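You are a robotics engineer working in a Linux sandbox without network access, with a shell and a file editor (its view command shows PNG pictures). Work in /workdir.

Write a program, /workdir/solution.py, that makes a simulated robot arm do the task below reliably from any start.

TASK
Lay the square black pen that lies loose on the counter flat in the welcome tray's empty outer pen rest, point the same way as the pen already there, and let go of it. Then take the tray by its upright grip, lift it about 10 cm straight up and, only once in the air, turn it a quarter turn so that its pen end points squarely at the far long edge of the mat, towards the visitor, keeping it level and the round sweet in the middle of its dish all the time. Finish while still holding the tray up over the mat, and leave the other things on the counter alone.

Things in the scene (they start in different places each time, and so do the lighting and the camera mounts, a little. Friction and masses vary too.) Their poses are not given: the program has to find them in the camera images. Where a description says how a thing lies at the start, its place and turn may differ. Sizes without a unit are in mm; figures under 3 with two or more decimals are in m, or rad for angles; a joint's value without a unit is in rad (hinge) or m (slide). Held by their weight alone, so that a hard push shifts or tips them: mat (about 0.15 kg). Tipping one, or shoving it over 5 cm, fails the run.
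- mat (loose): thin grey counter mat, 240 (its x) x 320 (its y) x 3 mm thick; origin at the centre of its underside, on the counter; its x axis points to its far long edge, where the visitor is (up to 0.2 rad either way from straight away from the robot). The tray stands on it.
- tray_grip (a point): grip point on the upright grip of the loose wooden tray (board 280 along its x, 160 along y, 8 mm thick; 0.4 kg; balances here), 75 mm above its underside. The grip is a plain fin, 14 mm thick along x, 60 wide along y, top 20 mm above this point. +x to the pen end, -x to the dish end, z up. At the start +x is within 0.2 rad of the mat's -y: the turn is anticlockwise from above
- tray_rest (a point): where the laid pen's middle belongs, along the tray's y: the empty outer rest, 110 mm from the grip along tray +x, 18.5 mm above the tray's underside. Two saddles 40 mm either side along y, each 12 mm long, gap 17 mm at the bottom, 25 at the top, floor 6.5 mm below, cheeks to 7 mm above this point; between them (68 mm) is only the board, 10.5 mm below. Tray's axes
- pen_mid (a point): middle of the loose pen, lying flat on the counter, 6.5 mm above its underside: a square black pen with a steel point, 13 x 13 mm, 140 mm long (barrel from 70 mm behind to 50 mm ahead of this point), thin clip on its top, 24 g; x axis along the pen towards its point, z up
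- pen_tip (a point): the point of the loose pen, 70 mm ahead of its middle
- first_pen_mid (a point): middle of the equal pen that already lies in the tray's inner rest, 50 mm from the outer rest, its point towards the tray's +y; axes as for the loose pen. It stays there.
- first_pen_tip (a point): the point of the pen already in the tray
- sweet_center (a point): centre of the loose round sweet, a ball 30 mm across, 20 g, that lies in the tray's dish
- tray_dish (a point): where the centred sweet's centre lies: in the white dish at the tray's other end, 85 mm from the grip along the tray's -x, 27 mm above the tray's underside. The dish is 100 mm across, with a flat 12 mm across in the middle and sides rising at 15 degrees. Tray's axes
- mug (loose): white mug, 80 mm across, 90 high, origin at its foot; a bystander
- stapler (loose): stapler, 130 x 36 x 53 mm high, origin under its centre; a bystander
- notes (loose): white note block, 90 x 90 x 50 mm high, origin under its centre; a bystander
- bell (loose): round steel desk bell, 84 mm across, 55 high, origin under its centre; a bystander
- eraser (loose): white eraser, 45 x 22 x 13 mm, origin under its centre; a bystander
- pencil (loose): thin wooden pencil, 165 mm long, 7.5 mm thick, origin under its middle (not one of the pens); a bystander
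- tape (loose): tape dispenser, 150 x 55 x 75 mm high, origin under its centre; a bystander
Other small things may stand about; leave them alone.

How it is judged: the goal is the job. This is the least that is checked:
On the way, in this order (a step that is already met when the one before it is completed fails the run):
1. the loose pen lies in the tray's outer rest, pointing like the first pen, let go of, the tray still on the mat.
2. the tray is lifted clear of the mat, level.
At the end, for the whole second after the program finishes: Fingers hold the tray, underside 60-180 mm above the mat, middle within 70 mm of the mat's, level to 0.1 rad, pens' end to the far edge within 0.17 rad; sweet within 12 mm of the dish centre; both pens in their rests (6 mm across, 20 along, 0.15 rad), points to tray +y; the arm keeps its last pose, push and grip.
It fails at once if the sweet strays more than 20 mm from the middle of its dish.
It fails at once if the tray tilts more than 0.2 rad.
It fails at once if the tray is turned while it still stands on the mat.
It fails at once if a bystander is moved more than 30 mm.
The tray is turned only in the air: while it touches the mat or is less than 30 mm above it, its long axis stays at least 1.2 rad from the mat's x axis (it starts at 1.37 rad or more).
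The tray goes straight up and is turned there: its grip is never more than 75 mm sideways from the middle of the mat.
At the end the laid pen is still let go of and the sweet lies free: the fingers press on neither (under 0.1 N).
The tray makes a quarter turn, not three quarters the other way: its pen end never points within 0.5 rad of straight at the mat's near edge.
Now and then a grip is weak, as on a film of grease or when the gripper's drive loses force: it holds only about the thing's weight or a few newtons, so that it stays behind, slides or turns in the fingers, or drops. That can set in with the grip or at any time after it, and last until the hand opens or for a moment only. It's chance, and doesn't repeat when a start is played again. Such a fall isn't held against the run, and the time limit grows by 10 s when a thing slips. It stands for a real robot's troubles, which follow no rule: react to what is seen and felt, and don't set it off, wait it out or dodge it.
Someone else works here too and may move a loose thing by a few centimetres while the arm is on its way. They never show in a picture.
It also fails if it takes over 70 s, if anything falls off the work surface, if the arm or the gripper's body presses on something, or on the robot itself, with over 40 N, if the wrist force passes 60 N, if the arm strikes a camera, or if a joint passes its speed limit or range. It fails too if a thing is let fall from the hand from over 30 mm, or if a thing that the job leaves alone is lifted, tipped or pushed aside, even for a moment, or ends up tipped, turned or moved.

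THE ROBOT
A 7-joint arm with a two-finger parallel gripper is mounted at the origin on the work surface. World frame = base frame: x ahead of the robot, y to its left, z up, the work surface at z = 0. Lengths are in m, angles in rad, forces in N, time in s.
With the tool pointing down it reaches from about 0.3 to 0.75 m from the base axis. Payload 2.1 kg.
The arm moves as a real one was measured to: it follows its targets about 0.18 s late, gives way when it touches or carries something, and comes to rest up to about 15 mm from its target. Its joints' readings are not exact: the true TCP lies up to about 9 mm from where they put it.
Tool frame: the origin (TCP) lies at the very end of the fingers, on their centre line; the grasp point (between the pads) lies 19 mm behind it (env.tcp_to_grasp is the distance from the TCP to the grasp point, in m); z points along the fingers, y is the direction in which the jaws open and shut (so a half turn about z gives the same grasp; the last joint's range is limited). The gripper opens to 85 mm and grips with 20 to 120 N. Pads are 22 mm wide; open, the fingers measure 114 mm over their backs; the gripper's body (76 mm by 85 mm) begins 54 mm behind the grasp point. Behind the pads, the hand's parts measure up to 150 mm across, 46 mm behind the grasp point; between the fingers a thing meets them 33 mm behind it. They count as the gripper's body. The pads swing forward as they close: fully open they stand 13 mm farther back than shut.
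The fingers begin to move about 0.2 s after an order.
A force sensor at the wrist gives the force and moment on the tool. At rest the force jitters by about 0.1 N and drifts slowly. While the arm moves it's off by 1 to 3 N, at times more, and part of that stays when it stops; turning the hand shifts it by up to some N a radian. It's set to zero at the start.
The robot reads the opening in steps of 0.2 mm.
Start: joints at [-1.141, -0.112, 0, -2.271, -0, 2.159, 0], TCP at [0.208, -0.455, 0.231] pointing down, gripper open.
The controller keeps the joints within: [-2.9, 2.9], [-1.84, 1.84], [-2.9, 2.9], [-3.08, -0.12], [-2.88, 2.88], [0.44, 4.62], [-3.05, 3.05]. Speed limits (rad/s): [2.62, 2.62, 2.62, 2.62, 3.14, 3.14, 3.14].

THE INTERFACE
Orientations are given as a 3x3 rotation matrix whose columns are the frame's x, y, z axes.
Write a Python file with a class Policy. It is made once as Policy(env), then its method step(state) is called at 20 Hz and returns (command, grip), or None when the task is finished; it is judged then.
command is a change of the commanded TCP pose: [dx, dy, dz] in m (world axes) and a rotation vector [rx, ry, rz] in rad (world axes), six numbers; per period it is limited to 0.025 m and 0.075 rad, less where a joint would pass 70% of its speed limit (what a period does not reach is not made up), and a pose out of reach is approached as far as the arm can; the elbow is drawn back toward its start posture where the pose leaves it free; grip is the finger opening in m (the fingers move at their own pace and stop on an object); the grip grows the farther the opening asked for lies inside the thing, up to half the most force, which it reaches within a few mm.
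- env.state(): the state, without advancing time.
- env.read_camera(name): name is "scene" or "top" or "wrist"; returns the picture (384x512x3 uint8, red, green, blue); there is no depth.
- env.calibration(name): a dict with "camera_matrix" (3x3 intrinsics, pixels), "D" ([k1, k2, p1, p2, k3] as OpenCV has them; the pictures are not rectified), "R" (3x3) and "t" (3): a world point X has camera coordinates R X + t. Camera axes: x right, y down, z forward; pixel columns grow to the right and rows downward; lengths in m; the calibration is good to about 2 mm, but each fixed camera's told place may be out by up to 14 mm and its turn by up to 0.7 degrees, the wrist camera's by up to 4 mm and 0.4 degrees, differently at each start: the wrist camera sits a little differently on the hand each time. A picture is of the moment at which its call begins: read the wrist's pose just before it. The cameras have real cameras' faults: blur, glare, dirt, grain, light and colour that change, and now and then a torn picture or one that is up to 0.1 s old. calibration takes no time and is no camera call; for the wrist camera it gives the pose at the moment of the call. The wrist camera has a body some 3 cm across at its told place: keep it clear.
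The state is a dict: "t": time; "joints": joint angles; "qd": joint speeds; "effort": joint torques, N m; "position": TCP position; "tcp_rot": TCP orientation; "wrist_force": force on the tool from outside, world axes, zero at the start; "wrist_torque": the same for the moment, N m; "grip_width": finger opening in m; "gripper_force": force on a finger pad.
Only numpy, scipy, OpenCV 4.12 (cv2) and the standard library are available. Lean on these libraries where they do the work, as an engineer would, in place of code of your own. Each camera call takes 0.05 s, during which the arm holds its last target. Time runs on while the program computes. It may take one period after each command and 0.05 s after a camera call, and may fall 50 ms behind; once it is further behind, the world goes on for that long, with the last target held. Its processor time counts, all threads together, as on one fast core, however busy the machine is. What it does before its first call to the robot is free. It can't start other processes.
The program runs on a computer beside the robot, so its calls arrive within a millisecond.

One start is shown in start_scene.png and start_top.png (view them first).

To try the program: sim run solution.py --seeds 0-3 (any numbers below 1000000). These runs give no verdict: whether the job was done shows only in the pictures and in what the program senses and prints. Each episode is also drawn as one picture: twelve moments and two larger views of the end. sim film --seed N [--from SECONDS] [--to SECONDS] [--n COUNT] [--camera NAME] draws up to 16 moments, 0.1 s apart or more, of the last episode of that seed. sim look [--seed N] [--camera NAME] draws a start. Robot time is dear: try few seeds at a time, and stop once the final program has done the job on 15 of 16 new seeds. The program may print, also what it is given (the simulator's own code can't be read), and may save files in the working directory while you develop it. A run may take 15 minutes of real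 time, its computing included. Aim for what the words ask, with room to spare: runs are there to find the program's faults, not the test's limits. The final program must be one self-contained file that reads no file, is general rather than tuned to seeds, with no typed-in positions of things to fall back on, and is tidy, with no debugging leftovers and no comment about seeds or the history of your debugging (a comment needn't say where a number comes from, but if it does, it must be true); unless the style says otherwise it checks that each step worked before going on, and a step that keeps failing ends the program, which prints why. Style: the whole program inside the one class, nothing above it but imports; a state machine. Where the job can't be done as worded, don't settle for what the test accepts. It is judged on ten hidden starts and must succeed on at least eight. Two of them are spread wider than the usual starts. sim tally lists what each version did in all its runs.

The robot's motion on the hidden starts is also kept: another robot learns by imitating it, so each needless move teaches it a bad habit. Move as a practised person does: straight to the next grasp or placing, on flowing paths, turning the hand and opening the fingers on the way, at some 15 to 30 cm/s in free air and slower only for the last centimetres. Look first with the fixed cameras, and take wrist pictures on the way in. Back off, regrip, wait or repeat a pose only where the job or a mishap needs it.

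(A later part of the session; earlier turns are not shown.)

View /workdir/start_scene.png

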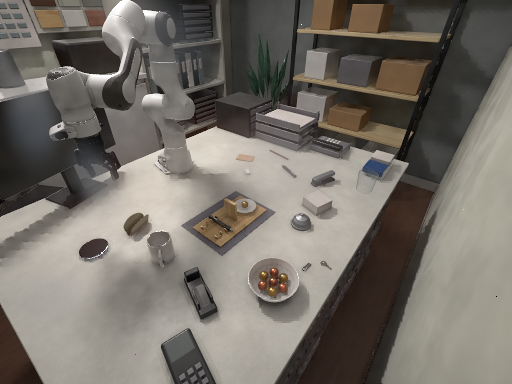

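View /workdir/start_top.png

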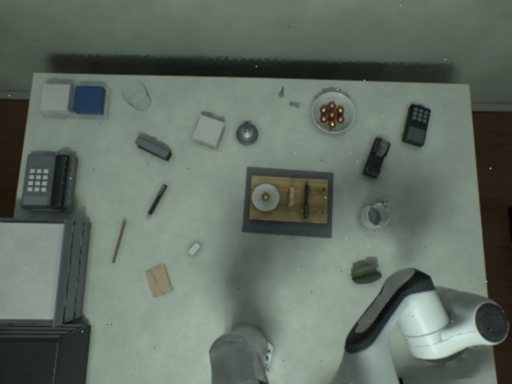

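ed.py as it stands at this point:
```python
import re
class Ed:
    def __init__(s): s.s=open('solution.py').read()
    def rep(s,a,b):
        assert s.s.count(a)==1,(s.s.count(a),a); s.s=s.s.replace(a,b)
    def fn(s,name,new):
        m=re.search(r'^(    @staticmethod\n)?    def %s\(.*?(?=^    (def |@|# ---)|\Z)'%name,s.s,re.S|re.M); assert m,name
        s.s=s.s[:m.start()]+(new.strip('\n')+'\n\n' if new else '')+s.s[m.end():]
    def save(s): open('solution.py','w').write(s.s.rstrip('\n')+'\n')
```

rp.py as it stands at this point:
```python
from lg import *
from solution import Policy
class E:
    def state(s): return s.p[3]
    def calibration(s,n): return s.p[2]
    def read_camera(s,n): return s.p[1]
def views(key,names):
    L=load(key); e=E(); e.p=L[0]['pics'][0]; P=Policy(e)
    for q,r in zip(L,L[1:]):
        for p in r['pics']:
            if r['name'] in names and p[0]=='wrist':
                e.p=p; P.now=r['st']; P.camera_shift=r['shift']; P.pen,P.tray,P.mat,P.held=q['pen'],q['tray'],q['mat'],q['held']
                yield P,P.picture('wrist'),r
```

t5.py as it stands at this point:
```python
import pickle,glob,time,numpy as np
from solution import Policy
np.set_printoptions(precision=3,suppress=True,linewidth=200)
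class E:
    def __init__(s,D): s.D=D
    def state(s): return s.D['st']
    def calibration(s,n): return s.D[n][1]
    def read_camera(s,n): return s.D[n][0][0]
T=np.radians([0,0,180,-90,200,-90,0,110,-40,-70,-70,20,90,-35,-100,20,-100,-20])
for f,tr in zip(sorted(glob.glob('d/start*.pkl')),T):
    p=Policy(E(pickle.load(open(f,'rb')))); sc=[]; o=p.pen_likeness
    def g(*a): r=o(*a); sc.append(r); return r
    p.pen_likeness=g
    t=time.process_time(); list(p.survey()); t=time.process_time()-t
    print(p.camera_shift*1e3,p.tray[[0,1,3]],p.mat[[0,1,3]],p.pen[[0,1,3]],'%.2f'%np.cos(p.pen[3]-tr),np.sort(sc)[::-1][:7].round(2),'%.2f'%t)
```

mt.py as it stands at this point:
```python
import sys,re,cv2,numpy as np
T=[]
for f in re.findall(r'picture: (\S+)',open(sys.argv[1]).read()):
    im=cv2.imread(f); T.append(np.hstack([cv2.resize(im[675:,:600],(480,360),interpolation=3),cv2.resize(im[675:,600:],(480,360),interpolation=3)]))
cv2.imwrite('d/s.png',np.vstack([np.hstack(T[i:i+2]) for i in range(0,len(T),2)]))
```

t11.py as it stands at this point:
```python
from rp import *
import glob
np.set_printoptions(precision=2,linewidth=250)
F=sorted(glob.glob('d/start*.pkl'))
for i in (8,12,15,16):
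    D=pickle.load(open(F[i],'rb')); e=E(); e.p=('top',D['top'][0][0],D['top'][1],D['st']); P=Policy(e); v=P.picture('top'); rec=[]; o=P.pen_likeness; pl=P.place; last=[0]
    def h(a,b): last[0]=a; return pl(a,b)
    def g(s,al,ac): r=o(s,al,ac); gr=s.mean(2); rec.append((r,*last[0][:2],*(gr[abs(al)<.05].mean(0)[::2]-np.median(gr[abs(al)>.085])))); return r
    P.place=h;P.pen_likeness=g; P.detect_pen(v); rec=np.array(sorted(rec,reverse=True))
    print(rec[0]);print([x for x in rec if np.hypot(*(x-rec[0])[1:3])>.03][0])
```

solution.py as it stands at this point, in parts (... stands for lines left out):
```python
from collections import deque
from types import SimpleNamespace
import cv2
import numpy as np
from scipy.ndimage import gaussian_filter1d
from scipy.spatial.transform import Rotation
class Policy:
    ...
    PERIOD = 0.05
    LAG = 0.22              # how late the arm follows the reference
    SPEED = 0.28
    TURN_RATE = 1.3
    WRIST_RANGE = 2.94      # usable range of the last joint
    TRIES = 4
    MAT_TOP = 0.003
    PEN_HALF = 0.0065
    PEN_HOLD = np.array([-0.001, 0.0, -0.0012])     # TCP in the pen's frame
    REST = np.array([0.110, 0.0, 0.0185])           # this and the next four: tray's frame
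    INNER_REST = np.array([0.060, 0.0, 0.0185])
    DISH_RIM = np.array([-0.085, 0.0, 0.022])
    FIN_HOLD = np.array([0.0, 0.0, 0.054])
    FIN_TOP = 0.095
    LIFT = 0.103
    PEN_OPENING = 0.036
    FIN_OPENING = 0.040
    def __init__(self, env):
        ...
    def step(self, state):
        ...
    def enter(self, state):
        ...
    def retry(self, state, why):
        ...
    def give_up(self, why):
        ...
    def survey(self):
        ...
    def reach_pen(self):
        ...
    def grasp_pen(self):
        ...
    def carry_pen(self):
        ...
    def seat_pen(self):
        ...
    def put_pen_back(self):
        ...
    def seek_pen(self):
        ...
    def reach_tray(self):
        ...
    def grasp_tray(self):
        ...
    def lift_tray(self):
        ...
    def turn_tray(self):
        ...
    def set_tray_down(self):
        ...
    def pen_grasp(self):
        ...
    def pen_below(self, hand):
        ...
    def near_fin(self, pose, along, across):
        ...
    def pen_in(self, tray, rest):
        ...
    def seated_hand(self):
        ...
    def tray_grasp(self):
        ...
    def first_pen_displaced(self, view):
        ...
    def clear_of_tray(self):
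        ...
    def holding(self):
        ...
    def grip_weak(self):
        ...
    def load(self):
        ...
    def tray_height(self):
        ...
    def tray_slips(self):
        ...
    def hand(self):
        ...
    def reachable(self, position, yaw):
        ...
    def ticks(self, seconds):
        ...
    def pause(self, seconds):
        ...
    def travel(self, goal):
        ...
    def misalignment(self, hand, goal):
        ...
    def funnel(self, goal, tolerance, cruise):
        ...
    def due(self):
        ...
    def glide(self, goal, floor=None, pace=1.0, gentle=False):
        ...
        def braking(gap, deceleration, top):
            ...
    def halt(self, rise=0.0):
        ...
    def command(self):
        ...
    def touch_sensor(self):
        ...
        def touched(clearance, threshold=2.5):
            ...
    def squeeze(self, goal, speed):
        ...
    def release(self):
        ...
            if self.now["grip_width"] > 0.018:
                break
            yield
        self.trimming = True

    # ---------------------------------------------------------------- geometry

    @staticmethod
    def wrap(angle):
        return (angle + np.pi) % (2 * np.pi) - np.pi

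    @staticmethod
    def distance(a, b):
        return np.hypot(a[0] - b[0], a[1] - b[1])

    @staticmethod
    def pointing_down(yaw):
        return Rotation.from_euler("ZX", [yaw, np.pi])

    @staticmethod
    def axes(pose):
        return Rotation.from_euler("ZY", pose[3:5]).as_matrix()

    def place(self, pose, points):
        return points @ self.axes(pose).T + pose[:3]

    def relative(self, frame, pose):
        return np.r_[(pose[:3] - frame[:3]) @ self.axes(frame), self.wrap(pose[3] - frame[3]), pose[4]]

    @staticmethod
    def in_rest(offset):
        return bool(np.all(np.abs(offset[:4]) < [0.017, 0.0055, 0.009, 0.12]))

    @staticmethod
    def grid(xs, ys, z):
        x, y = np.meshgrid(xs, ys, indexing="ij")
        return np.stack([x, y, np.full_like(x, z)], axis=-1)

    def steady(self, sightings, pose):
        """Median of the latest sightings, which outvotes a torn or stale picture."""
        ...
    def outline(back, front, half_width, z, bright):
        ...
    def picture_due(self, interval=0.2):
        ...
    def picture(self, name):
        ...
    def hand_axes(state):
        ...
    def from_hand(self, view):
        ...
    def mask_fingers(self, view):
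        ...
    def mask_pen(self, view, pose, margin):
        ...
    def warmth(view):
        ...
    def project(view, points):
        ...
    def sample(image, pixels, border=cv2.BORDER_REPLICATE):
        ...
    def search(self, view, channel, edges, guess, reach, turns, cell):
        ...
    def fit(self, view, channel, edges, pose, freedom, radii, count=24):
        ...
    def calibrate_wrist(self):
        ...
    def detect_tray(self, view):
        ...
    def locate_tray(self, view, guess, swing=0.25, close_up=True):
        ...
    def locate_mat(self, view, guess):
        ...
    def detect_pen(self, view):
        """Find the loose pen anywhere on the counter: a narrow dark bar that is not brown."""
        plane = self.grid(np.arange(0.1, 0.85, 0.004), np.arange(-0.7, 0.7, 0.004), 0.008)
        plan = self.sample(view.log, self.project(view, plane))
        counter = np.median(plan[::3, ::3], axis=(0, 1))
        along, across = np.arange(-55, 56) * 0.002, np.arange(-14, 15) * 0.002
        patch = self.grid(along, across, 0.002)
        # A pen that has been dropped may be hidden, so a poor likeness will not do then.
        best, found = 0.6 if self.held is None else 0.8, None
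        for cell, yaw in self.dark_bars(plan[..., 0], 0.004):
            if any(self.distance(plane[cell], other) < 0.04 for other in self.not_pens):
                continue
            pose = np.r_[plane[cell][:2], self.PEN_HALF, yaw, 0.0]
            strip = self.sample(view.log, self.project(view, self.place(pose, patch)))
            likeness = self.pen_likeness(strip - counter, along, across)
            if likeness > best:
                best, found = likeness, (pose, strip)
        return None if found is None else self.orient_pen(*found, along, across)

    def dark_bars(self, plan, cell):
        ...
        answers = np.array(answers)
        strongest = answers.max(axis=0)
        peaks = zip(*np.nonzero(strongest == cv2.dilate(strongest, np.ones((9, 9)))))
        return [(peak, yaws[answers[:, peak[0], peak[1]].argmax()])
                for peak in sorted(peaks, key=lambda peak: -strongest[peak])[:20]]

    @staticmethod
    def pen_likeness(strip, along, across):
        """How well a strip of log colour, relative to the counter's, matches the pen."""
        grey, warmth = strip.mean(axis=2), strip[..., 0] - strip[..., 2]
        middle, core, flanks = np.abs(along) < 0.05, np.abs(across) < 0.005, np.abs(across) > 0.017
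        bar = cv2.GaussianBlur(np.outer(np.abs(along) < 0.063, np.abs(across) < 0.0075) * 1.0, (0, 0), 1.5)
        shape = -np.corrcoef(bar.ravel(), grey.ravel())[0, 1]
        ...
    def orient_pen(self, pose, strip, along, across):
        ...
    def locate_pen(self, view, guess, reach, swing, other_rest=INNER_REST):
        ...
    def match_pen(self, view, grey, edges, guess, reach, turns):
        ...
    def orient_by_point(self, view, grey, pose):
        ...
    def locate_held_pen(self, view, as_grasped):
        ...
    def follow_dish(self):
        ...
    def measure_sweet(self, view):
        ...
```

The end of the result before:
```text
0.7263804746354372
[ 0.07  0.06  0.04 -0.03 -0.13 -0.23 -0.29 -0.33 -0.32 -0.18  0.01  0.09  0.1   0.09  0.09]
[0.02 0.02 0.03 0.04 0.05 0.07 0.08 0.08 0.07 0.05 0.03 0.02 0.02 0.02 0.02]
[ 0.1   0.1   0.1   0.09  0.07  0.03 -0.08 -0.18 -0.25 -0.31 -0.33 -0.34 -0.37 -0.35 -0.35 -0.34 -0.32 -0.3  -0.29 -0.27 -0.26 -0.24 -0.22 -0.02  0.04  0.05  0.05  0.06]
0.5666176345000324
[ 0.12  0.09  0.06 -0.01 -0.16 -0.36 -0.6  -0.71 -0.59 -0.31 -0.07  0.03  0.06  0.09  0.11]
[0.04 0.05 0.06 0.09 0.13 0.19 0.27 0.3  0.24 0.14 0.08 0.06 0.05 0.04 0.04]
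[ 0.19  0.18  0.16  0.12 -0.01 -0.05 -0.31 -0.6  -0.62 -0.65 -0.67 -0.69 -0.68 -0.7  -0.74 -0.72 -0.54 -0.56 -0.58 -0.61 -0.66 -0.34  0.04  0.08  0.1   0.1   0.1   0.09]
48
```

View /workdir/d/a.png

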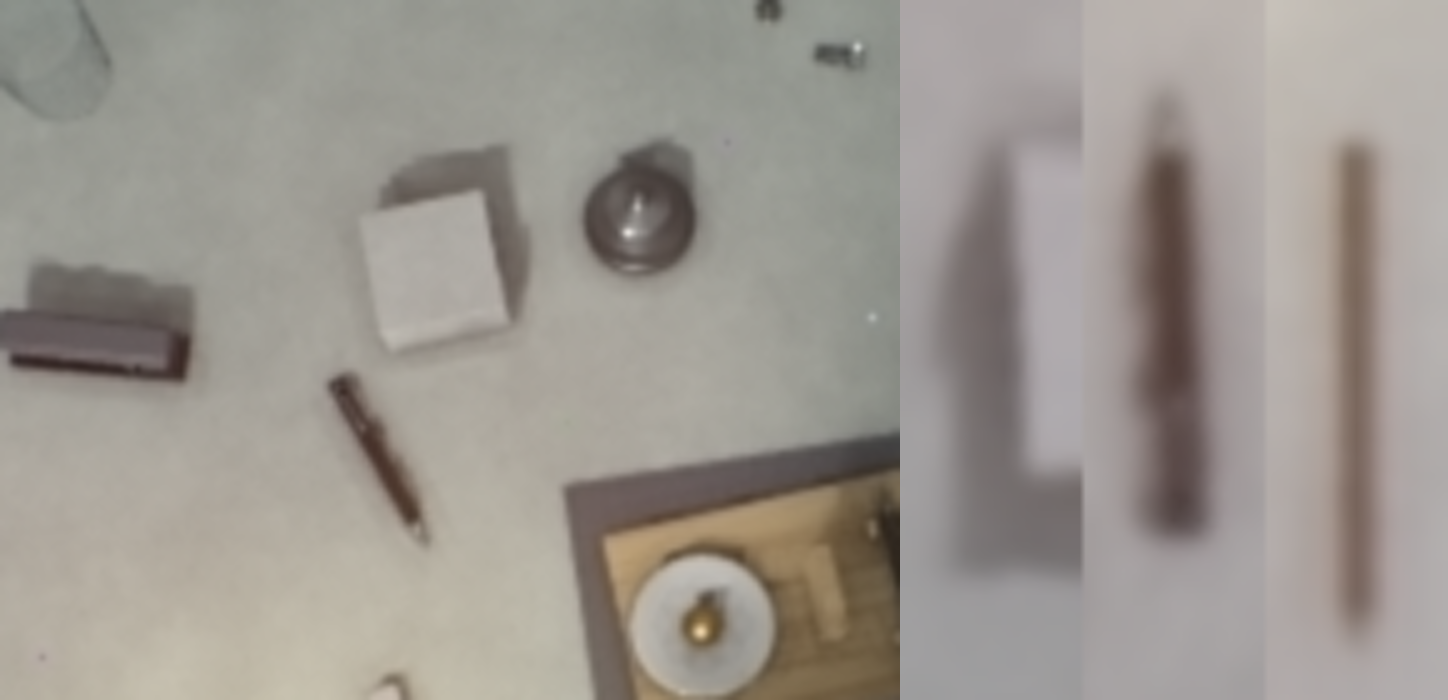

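```bash
cd /workdir; cat > e9.py <<'E'
from ed import Ed
e=Ed()
e.fn('pen_likeness','''
    @staticmethod
    def pen_likeness(strip, along, across):
        """How well a strip of log colour, relative to the counter's, matches the pen."""
        grey, warmth = strip.mean(axis=2), strip[..., 0] - strip[..., 2]
        middle, core, flanks = np.abs(along) < 0.05, np.abs(across) < 0.005, np.abs(across) > 0.017
        bar = cv2.GaussianBlur(np.outer(np.abs(along) < 0.063, np.abs(across) < 0.0075) * 1.0, (0, 0), 1.5)
        shape = -np.corrcoef(bar.ravel(), grey.ravel())[0, 1]
        tints = [np.median(warmth[middle][:, side * across > 0.017]) for side in (1, -1)]
        brown = np.median(warmth[middle][:, core]) - np.mean(tints)
        section = grey[middle].mean(axis=0)
        width = np.sum(section < (section.min() + section.max()) / 2) * (across[1] - across[0])
        lopsided = abs(section[across > 0.019].mean() - section[across < -0.019].mean())
        darkness = grey[:, flanks].mean(axis=1) - grey[:, core].mean(axis=1)
        contrast = np.median(darkness[middle])
        length = np.sum(darkness > 0.5 * contrast) * (along[1] - along[0])
        faults = [20.0 * (length - 0.138),
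                  20.0 * (width - 0.022),
                  0.8 * (lopsided - 0.1),
                  0.4 * (0.6 - contrast),
                  1.0 * (np.abs(tints).max() - 0.15),
                  min(2.0 * (brown - 0.05), 0.07)]      # capped, as glare can turn black brown
        return shape - np.maximum(faults, 0.0).sum()
''')
e.rep("a narrow dark bar that is not brown.","the dark bar most like it.")
e.save()
E
python3 e9.py; cat > t14.py <<'E'
from rp import *
import glob
S=[]
for f in sorted(glob.glob('d/start*.pkl')):
    D=pickle.load(open(f,'rb')); S.append(('top',D['top'][0][0],D['top'][1],D['st']))
S+=[p for p in load('D')[0]['pics'] if p[0]=='top']
S+=[('top',cv2.imread(f)[...,::-1].copy(),S[3][2],S[3][3]) for f in sorted(glob.glob('d/look/*.png'))]
T=[];M=[]
for i,p in enumerate(S):
    e=E(); e.p=p; P=Policy(e); v=P.picture('top'); rec=[]; o=P.pen_likeness; pl=P.place; last=[0]
    def h(a,b): last[0]=a; return pl(a,b)
    def g(*a): r=o(*a); rec.append((r,*last[0][:2])); return r
    P.place=h;P.pen_likeness=g; pen=P.detect_pen(v); rec=np.array(sorted(rec,reverse=True))
    M.append('%d:%.2f/%.2f'%(i,rec[0][0],[x for x in rec if np.hypot(*(x-rec[0])[1:])>.05][0][0]))
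    t=P.detect_tray(v); m=None if t is None else P.locate_mat(v,np.r_[t[:2],0,t[3]+np.pi/2,0])
    if t is None or m is None or pen is None: print(i,'MISSING',t,m,pen); continue
    im=p[1][...,::-1].copy()
    for q,ed in ((t,P.outline(-.14,.14,.08,.008,1)),(m,P.outline(-.12,.12,.16,.003,1))):
        for x in ed: cv2.polylines(im,[np.int32(P.project(v,pl(q,x[:2])).round())],False,(0,255,0))
    cv2.circle(im,np.int32(P.project(v,pl(pen,np.array([.095,0,0])))),3,(0,0,255),-1)
    if i>=18: T.append(cv2.putText(im[115:265,95:375].copy(),str(i),(2,14),0,.5,(0,255,255)))
print(' '.join(M)); T+=[T[0]*0]*7
cv2.imwrite('d/a.png',np.vstack([np.hstack(T[i:i+7]) for i in range(0,49,7)]))
E
python3 t14.py
```

View /workdir/d/a.png

```text
0:0.92/0.70 1:0.82/0.37 2:0.92/0.60 3:0.91/0.67 4:0.88/0.30 5:0.94/0.48 6:0.95/0.51 7:0.95/0.53 8:0.89/0.64 9:0.90/0.73 10:0.87/0.61 11:0.95/0.66 12:0.94/0.64 13:0.83/0.36 14:0.93/0.77 15:0.90/0.60 16:0.92/0.71 17:0.95/0.58 18:0.87/0.66 19:0.97/0.58 20:0.90/0.74 21:0.95/0.34 22:0.92/0.61 23:0.87/0.77 24:0.94/0.69 25:0.94/0.56 26:0.92/0.78 27:0.93/0.60 28:0.93/0.82 29:0.86/0.85 30:0.88/0.50 31:0.91/0.66 32:0.83/0.69 33:0.91/0.68 34:0.92/0.54 35:0.90/0.41 36:0.92/0.72 37:0.85/0.42 38:0.94/0.77 39:0.94/0.66 40:0.95/0.63 41:0.90/0.62 42:0.95/0.50 43:0.94/0.74 44:0.91/0.67 45:0.84/0.83 46:0.91/0.84 47:0.94/0.67 48:0.96/0.64 49:0.95/0.73 50:0.94/0.79 51:0.95/0.58 52:0.93/0.55 53:0.91/0.74 54:0.91/0.45 55:0.92/0.68 56:0.96/0.63 57:0.89/0.41 58:0.94/0.67 59:0.86/0.41 60:0.72/0.43 61:0.91/0.61 62:0.96/0.61 63:0.87/0.47 64:0.87/0.59 65:0.93/0.35 66:0.83/0.36
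```

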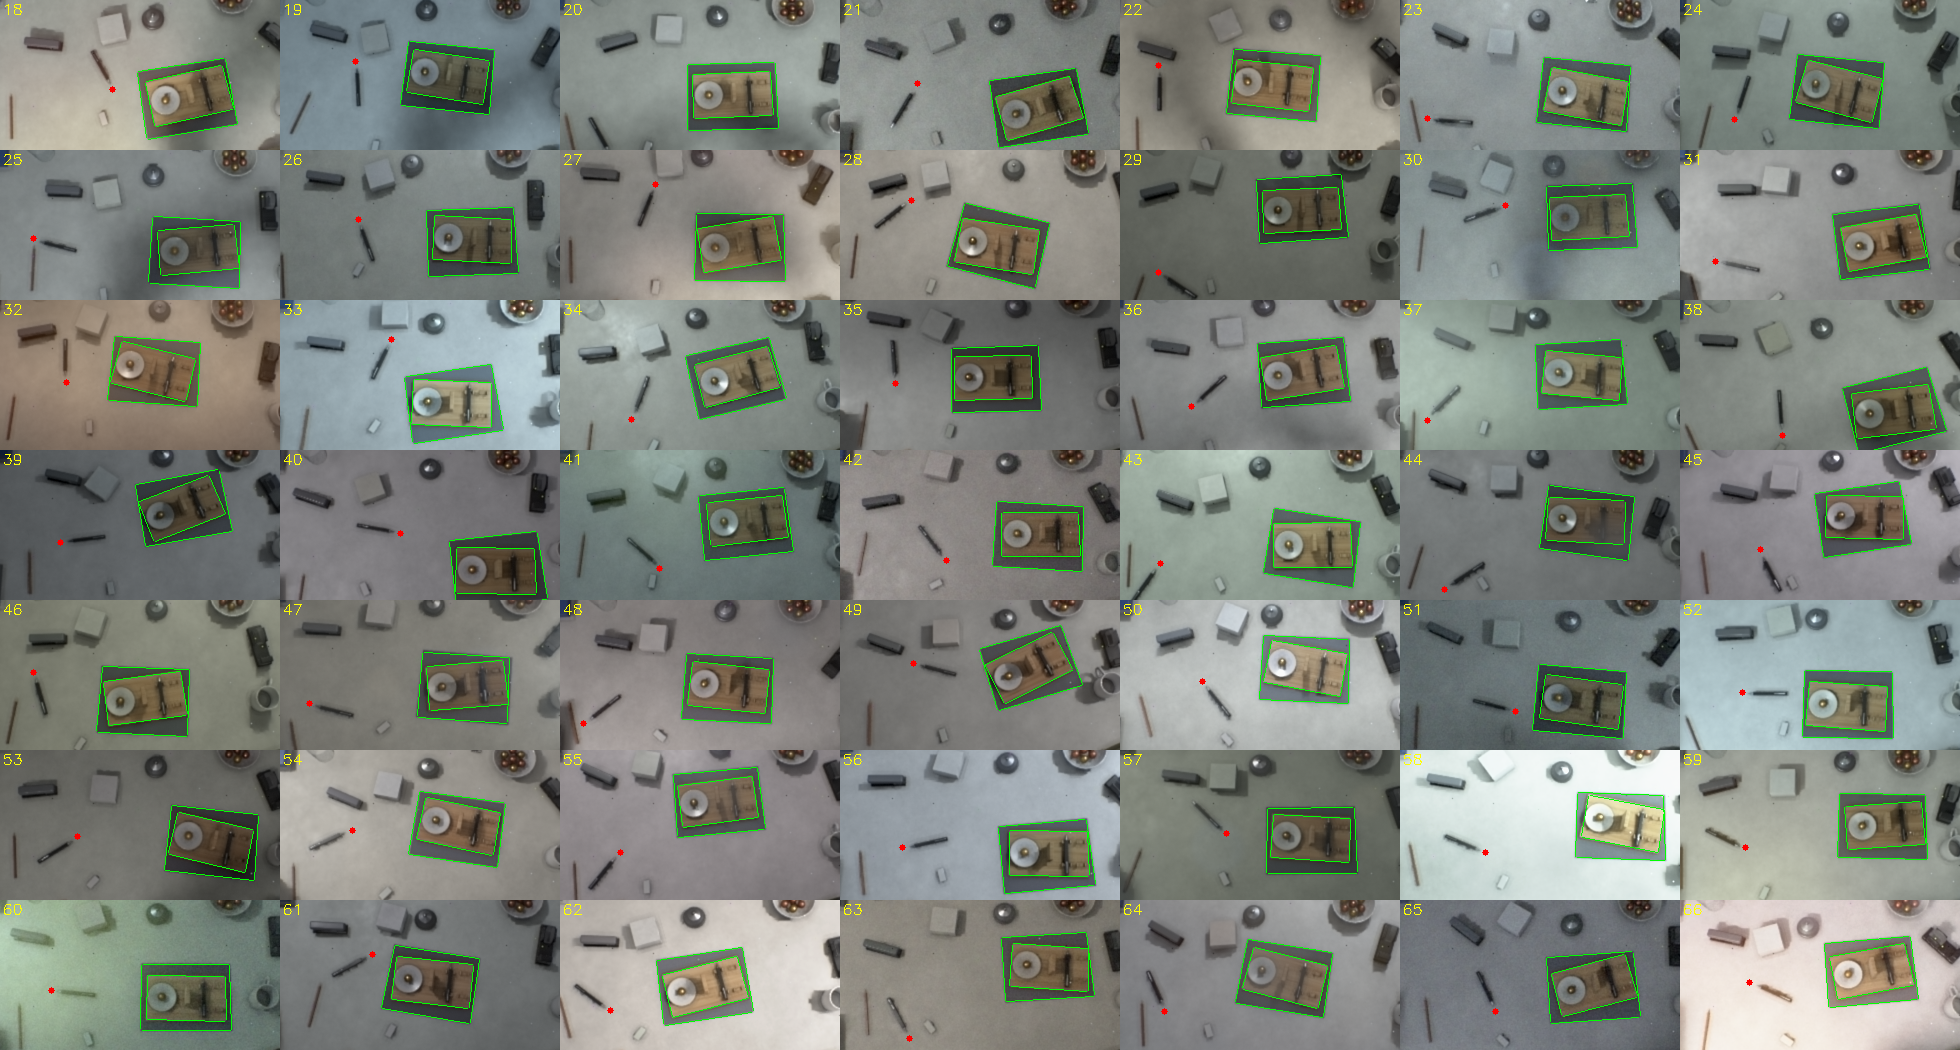

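```bash
cd /workdir; sed -n '1,7p' t14.py > t15.py; cat >> t15.py <<'E'
np.set_printoptions(precision=3,linewidth=250); A=[]
for i,p in enumerate(S):
    e=E(); e.p=p; P=Policy(e); v=P.picture('top'); rec=[]; o=P.pen_likeness; pl=P.place; last=[0]
    def h(a,b): last[0]=a; return pl(a,b)
    def g(s,al,ac):
        r=o(s,al,ac); gr=s.mean(2); sec=gr[abs(al)<.05].mean(0); d=gr[:,abs(ac)>.017].mean(1)-gr[:,abs(ac)<.005].mean(1); c=np.median(d[abs(al)<.05])
        lin=np.exp(sec-np.median(gr[abs(al)>.085])); 
        rec.append((r,*last[0][:2],c,(d>.5*c).sum()*.002,(sec<(sec.min()+sec.max())/2).sum()*.002,(1-lin).sum()*.002/(1-lin.min()))); return r
    P.place=h;P.pen_likeness=g; pen=P.detect_pen(v); rec=np.array(sorted(rec,reverse=True)); b=[x for x in rec if np.hypot(*(x-rec[0])[1:3])>.05][0]; A.append(rec[0])
    if b[0]>.72: print(i,rec[0],b)
print(np.percentile(A,[0,50,90,100],axis=0))
E
python3 t15.py
```

```text
9 [0.905 0.464 0.308 0.91  0.122 0.02  0.025] [0.733 0.676 0.368 0.789 0.124 0.016 0.039]
14 [0.93  0.556 0.24  0.774 0.128 0.02  0.023] [0.771 0.712 0.412 0.721 0.128 0.016 0.038]
20 [0.899 0.372 0.424 0.922 0.12  0.016 0.021] [0.738 0.684 0.352 0.95  0.128 0.016 0.028]
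23 [0.871 0.404 0.364 0.672 0.12  0.018 0.024] [0.766 0.712 0.388 0.711 0.136 0.018 0.036]
26 [0.925 0.492 0.248 0.874 0.118 0.018 0.022] [0.784 0.74  0.408 0.739 0.132 0.016 0.039]
28 [0.932 0.604 0.392 1.005 0.12  0.018 0.024] [0.822 0.72  0.392 1.35  0.124 0.018 0.038]
29 [0.858 0.344 0.34  0.848 0.098 0.02  0.026] [0.85  0.692 0.42  1.23  0.128 0.016 0.036]
36 [0.923 0.52  0.228 0.944 0.12  0.016 0.023] [0.72  0.728 0.224 0.378 0.106 0.022 0.024]
38 [0.935 0.452 0.204 0.931 0.12  0.016 0.019] [0.768 0.692 0.276 0.407 0.096 0.018 0.021]
43 [0.941 0.352 0.476 0.921 0.122 0.016 0.023] [0.736 0.652 0.372 0.706 0.134 0.014 0.037]
45 [0.844 0.388 0.236 0.917 0.118 0.018 0.026] [0.828 0.684 0.356 0.818 0.128 0.014 0.035]
46 [0.914 0.492 0.416 0.907 0.11  0.02  0.024] [0.844 0.696 0.392 0.907 0.128 0.016 0.035]
49 [0.954 0.584 0.204 0.753 0.13  0.018 0.022] [0.73  0.676 0.404 0.77  0.128 0.018 0.032]
50 [0.939 0.464 0.208 0.766 0.128 0.018 0.022] [0.793 0.704 0.364 0.708 0.128 0.018 0.04 ]
53 [0.913 0.472 0.372 0.946 0.096 0.016 0.021] [0.735 0.768 0.184 0.429 0.086 0.022 0.018]
[[0.724 0.344 0.172 0.342 0.094 0.014 0.019]
 [0.921 0.5   0.332 0.845 0.122 0.018 0.022]
 [0.953 0.604 0.416 0.947 0.131 0.02  0.025]
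 [0.968 0.648 0.476 1.005 0.136 0.022 0.027]]
```

```bash
cd /workdir; cat > e10.py <<'E'
from ed import Ed
e=Ed()
e.rep('''        width = np.sum(section < (section.min() + section.max()) / 2) * (across[1] - across[0])
''','''        shade = 1 - np.exp(section - np.median(grey[np.abs(along) > 0.085]))
        width = shade.sum() / max(shade.max(), 0.05) * (across[1] - across[0])
''')
e.rep("(width - 0.022)","(width - 0.027)")
e.save()
E
python3 e10.py; python3 t14.py | tr ' ' '\n' | awk -F'[:/]' '{print $2-$3, $0}' | sort -n | head -5; python3 t5.py | grep -oE '\] -?[01]\.[0-9]{2} \[' | paste -s; awk 'length>120{print FNR": "length}' solution.py; sim run solution.py --seeds 103; sim run solution.py --seeds 300-307 | tee o1.txt | grep -v drawn; python3 mt.py o1.txt
```

View /workdir/d/s.png

```text
0.16 45:0.84/0.68
0.17 38:0.94/0.77
0.17 53:0.91/0.74
0.18 20:0.90/0.72
0.18 29:0.86/0.68
] 1.00 [	] 0.97 [	] 1.00 [	] 0.97 [	] 0.98 [	] 1.00 [	] 1.00 [	] 0.99 [	] 1.00 [	] 1.00 [	] 1.00 [	] 1.00 [	] 1.00 [	] 1.00 [	] 1.00 [	] 1.00 [	] 1.00 [	] 1.00 [
seed 103: ran (18.6 s, 0.15 s of it while the program computed)
  peaks (forces smoothed over 0.04 s; joint_speed as a share of its limit): {'wrist_N': 6.53, 'joint_speed': 0.54}; upsets: ['pen was moved 18 mm at 2.6 s']
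  printed:
    17.2 s: done
seed 103 drawn, picture: /workdir/pics/film_63_103.png
1 run
seed 300: ran (17.15 s, 0.15 s of it while the program computed)
  peaks (forces smoothed over 0.04 s; joint_speed as a share of its limit): {'wrist_N': 5.53, 'joint_speed': 0.56}; upsets: ['pen was moved 15 mm at 3.0 s']
  printed:
    15.8 s: done
seed 301: ran (18.37 s, 0.17 s of it while the program computed)
  peaks (forces smoothed over 0.04 s; joint_speed as a share of its limit): {'wrist_N': 5.72, 'joint_speed': 0.55}; upsets: ['pen was moved 23 mm at 3.5 s']
  printed:
    17.0 s: done
seed 302: ran (17.45 s, 0.2 s of it while the program computed)
  peaks (forces smoothed over 0.04 s; joint_speed as a share of its limit): {'wrist_N': 5.7, 'joint_speed': 0.36}; upsets: ['pen was moved 35 mm at 3.0 s']
  printed:
    16.1 s: done
seed 303: ran (16.67 s, 0.17 s of it while the program computed)
  peaks (forces smoothed over 0.04 s; joint_speed as a share of its limit): {'wrist_N': 5.12, 'joint_speed': 0.48}
  printed:
    15.3 s: done
seed 304: ran (17.6 s, 0.15 s of it while the program computed)
  peaks (forces smoothed over 0.04 s; joint_speed as a share of its limit): {'wrist_N': 5.59, 'joint_speed': 0.56}
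  printed:
    16.2 s: done
seed 305: ran (19.68 s, 0.13 s of it while the program computed)
  peaks (forces smoothed over 0.04 s; joint_speed as a share of its limit): {'wrist_N': 5.86, 'joint_speed': 0.37}; upsets: ['pen was moved 32 mm at 2.8 s']
  printed:
    12.5 s: the tray slipped; trying again
    18.3 s: done
seed 306: ran (17.81 s, 0.16 s of it while the program computed)
  peaks (forces smoothed over 0.04 s; joint_speed as a share of its limit): {'wrist_N': 7.03, 'joint_speed': 0.38}; upsets: ['pen was moved 31 mm at 3.0 s']
  printed:
    16.5 s: done
seed 307: ran (16.85 s, 0.15 s of it while the program computed)
  peaks (forces smoothed over 0.04 s; joint_speed as a share of its limit): {'wrist_N': 5.35, 'joint_speed': 0.37}
  printed:
    15.5 s: done
8 run
```

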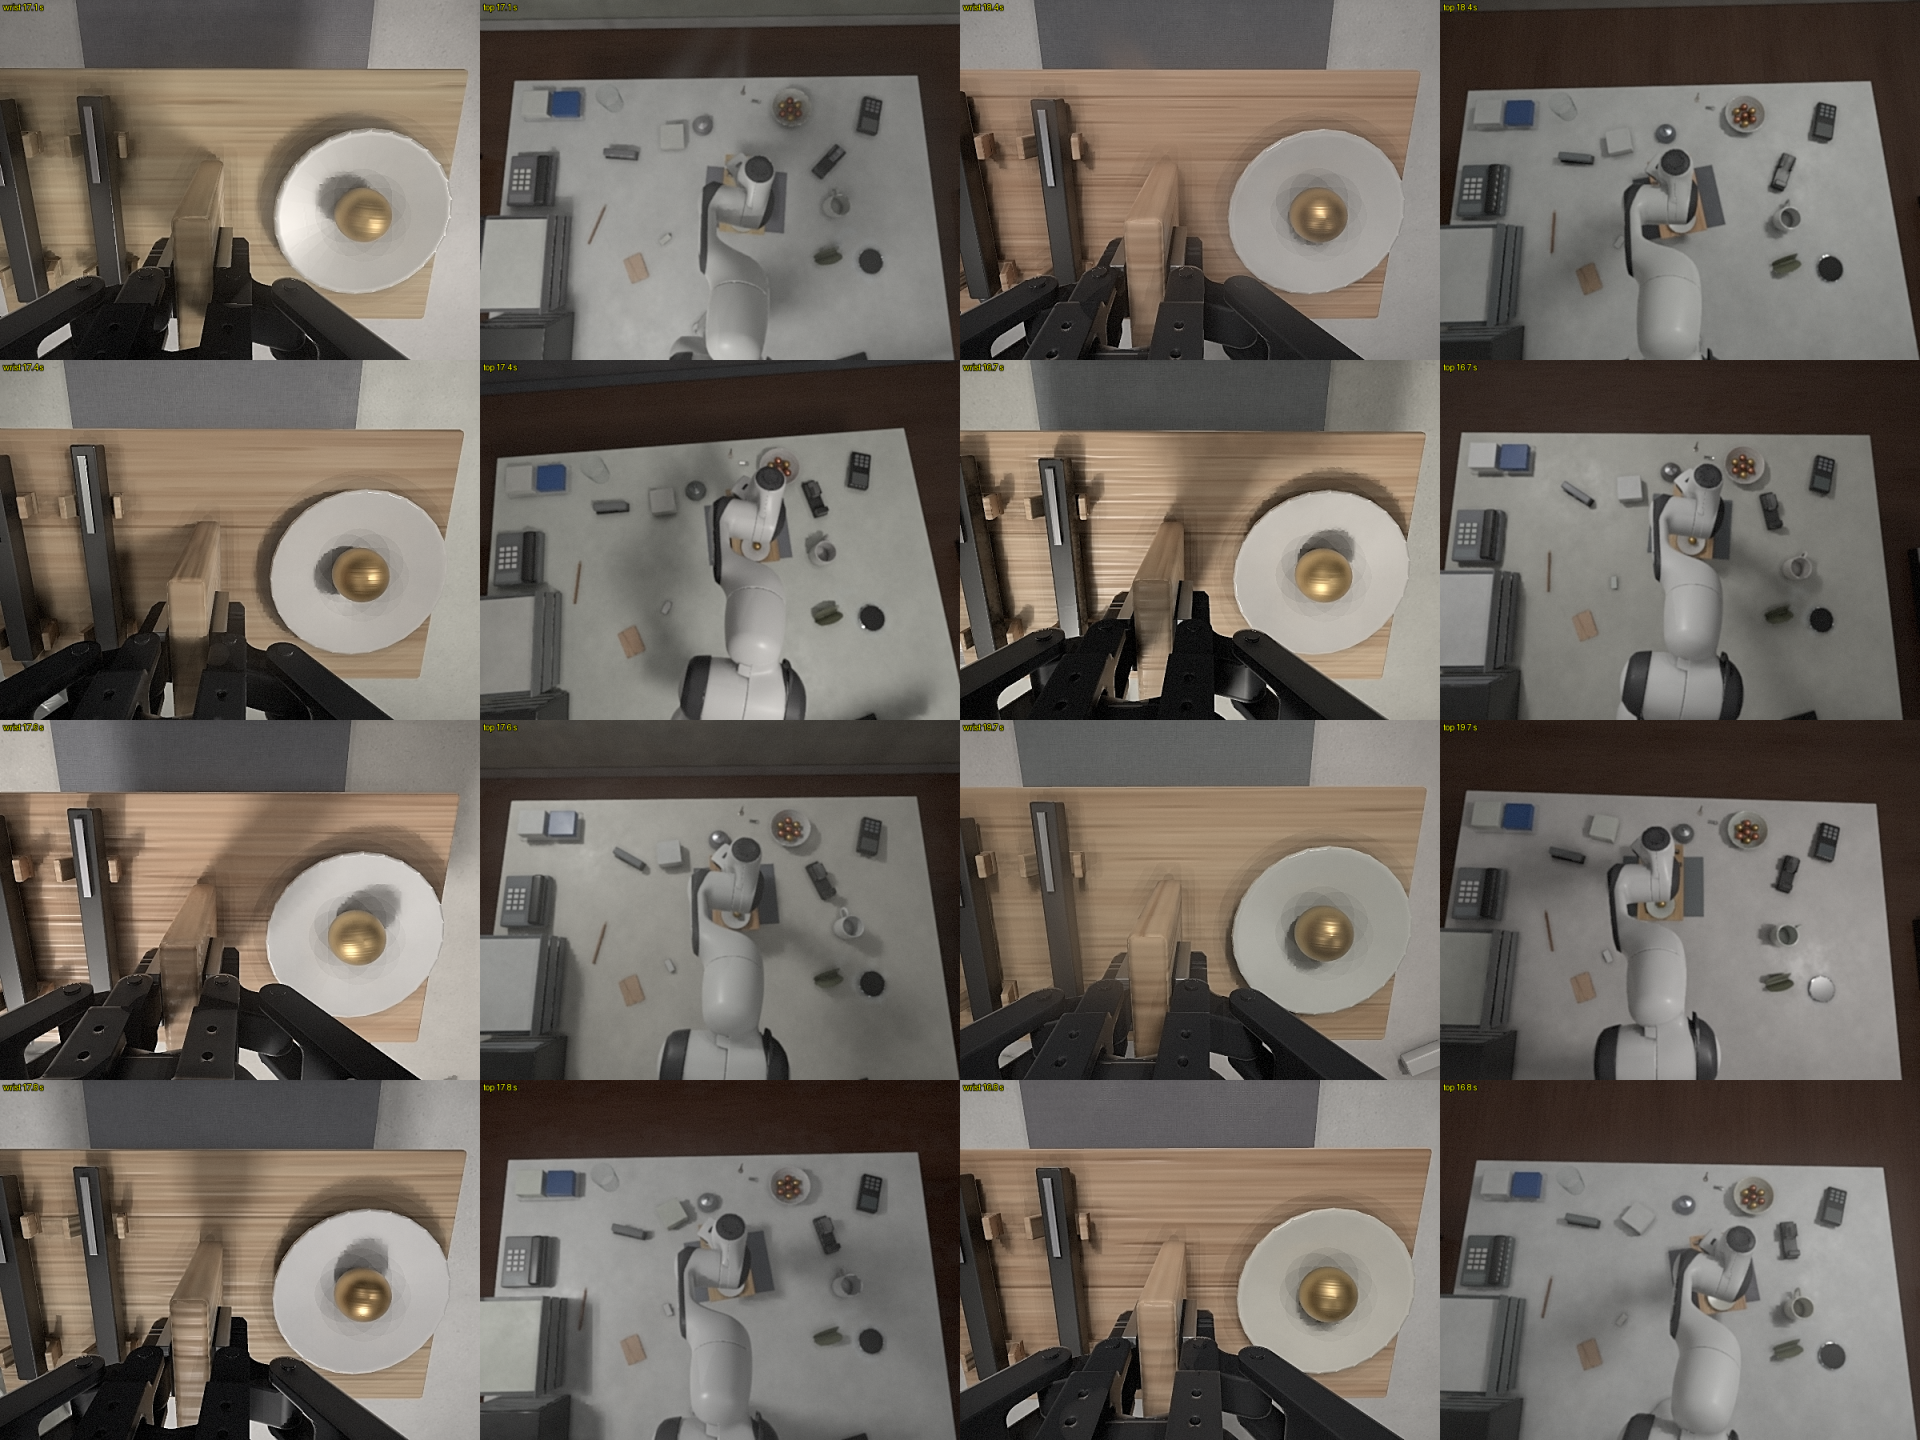

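```bash
cd /workdir; sim run solution.py --seeds 308-315 | tee o2.txt | grep -v drawn; python3 mt.py o2.txt; sim tally
```

View /workdir/d/s.png

```text
seed 308: ran (17.33 s, 0.13 s of it while the program computed)
  peaks (forces smoothed over 0.04 s; joint_speed as a share of its limit): {'wrist_N': 5.6, 'joint_speed': 0.37}; upsets: ['pen was moved 21 mm at 2.9 s']
  printed:
    16.0 s: done
seed 309: ran (17.5 s, 0.15 s of it while the program computed)
  peaks (forces smoothed over 0.04 s; joint_speed as a share of its limit): {'wrist_N': 6.71, 'joint_speed': 0.37}
  printed:
    16.1 s: done
seed 310: ran (17.11 s, 0.16 s of it while the program computed)
  peaks (forces smoothed over 0.04 s; joint_speed as a share of its limit): {'wrist_N': 5.58, 'joint_speed': 0.37}
  printed:
    15.8 s: done
seed 311: ran (18.13 s, 0.13 s of it while the program computed)
  peaks (forces smoothed over 0.04 s; joint_speed as a share of its limit): {'wrist_N': 5.47, 'joint_speed': 0.37}
  printed:
    16.8 s: done
seed 312: ran (17.21 s, 0.11 s of it while the program computed)
  peaks (forces smoothed over 0.04 s; joint_speed as a share of its limit): {'wrist_N': 6.57, 'joint_speed': 0.37}; upsets: ['pen was moved 31 mm at 3.1 s']
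  printed:
    15.9 s: done
seed 313: ran (17.62 s, 0.12 s of it while the program computed)
  peaks (forces smoothed over 0.04 s; joint_speed as a share of its limit): {'wrist_N': 5.61, 'joint_speed': 0.41}; upsets: ['pen was moved 16 mm at 2.7 s']
  printed:
    16.3 s: done
seed 314: ran (20.32 s, 0.12 s of it while the program computed)
  peaks (forces smoothed over 0.04 s; joint_speed as a share of its limit): {'wrist_N': 5.89, 'joint_speed': 0.38}; upsets: ['pen was moved 18 mm at 2.9 s']
  printed:
    19.0 s: done
seed 315: ran (21.38 s, 0.23 s of it while the program computed)
  peaks (forces smoothed over 0.04 s; joint_speed as a share of its limit): {'wrist_N': 6.3, 'joint_speed': 0.37}
  printed:
    5.5 s: the grip on the pen is weak; trying again
    20.0 s: done
8 run
versions 1-1: 6 runs
version 2, grab.py: 12 runs, on seeds 6-17; peak wrist force 0 N, highest fall 0 mm, largest shift of a thing to be left alone 0 mm
version 3, probe.py: 3 runs, on seeds 0-2; peak wrist force 2 N, highest fall 0 mm, largest shift of a thing to be left alone 0 mm
version 4, dev.py: 3 runs, on seeds 0-2; peak wrist force 16 N, highest fall 0 mm, largest shift of a thing to be left alone 0 mm
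version 5, dev.py: 3 runs, on seeds 0-2; peak wrist force 12 N, highest fall 0 mm, largest shift of a thing to be left alone 0 mm
version 6, dev.py: 6 runs, on seeds 3-8; peak wrist force 8 N, highest fall 0 mm, largest shift of a thing to be left alone 0 mm
version 7, dev.py: 8 runs, on seeds 9-16; peak wrist force 8 N, highest fall 0 mm, largest shift of a thing to be left alone 0 mm
version 8, fault.py: 6 runs, on seeds 9-14; peak wrist force 26 N, highest fall 94 mm, largest shift of a thing to be left alone 3 mm
version 9, fault.py: 4 runs, on seeds 9-12; peak wrist force 8 N, highest fall 94 mm, largest shift of a thing to be left alone 0 mm
version 10, fault.py: 2 runs, on seeds 9,11; peak wrist force 6 N, highest fall 94 mm, largest shift of a thing to be left alone 0 mm
version 11, solution.py: 8 runs, on seeds 100-107; peak wrist force 24 N, highest fall 0 mm, largest shift of a thing to be left alone 1 mm
version 12, f2.py: 1 runs, on seeds 103; peak wrist force 20 N, highest fall 0 mm, largest shift of a thing to be left alone 0 mm
version 13, solution.py as it stands: 17 runs, on seeds 103,300-315; peak wrist force 7 N, highest fall 0 mm, largest shift of a thing to be left alone 0 mm
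```

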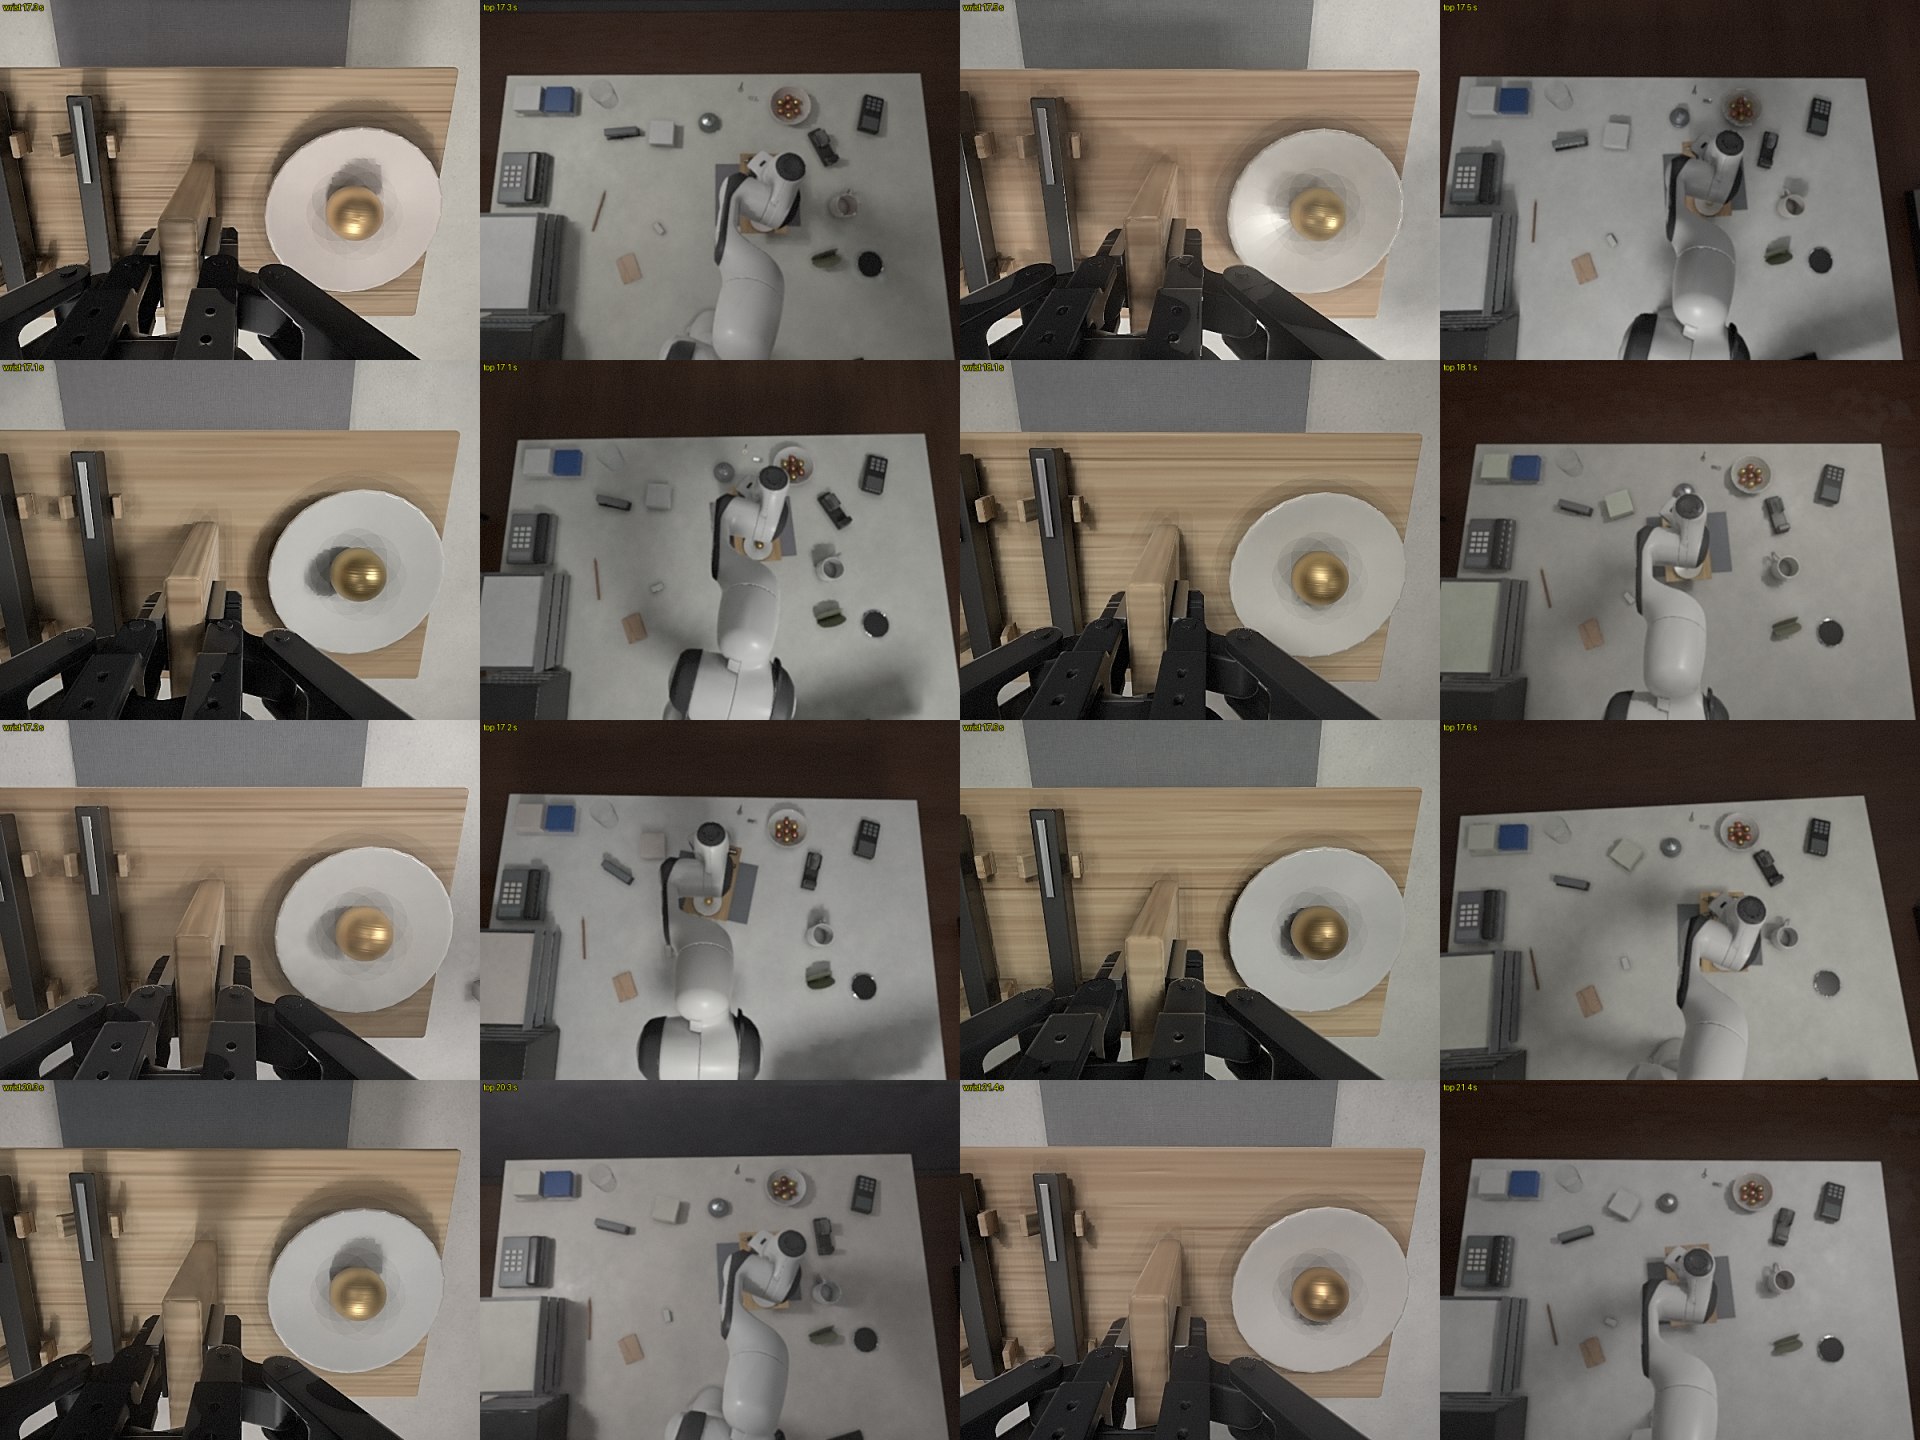

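```bash
cd /workdir; f=$(sim film --seed 314 --from 2.5 --to 15 --n 16 --camera wrist | grep -oE '/workdir\S+png'); cp $f d/a.png; grep -nE 'open\(|pickle|seed|debug' solution.py; grep -c 'was moved' o1.txt o2.txt
```

View /workdir/d/a.png

```text
o1.txt:5
o2.txt:4
```

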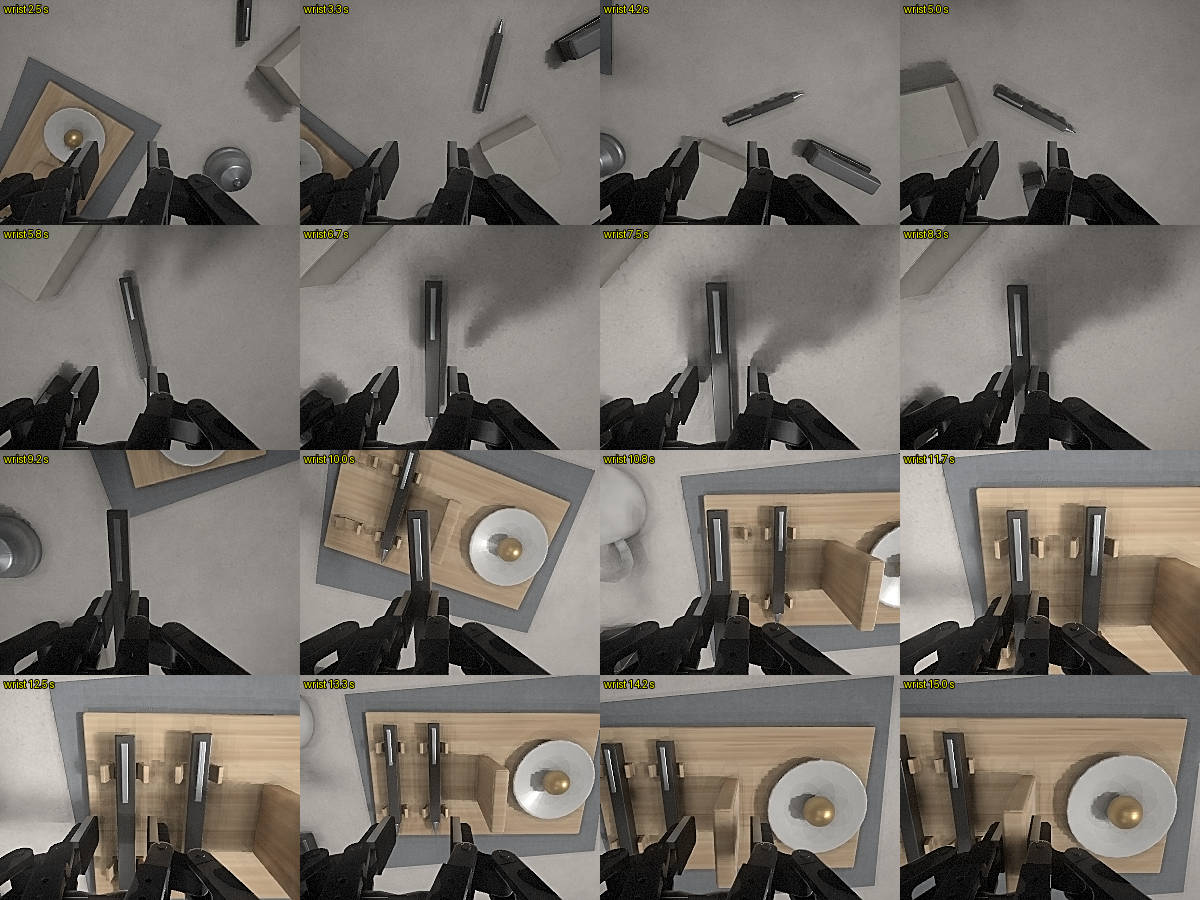

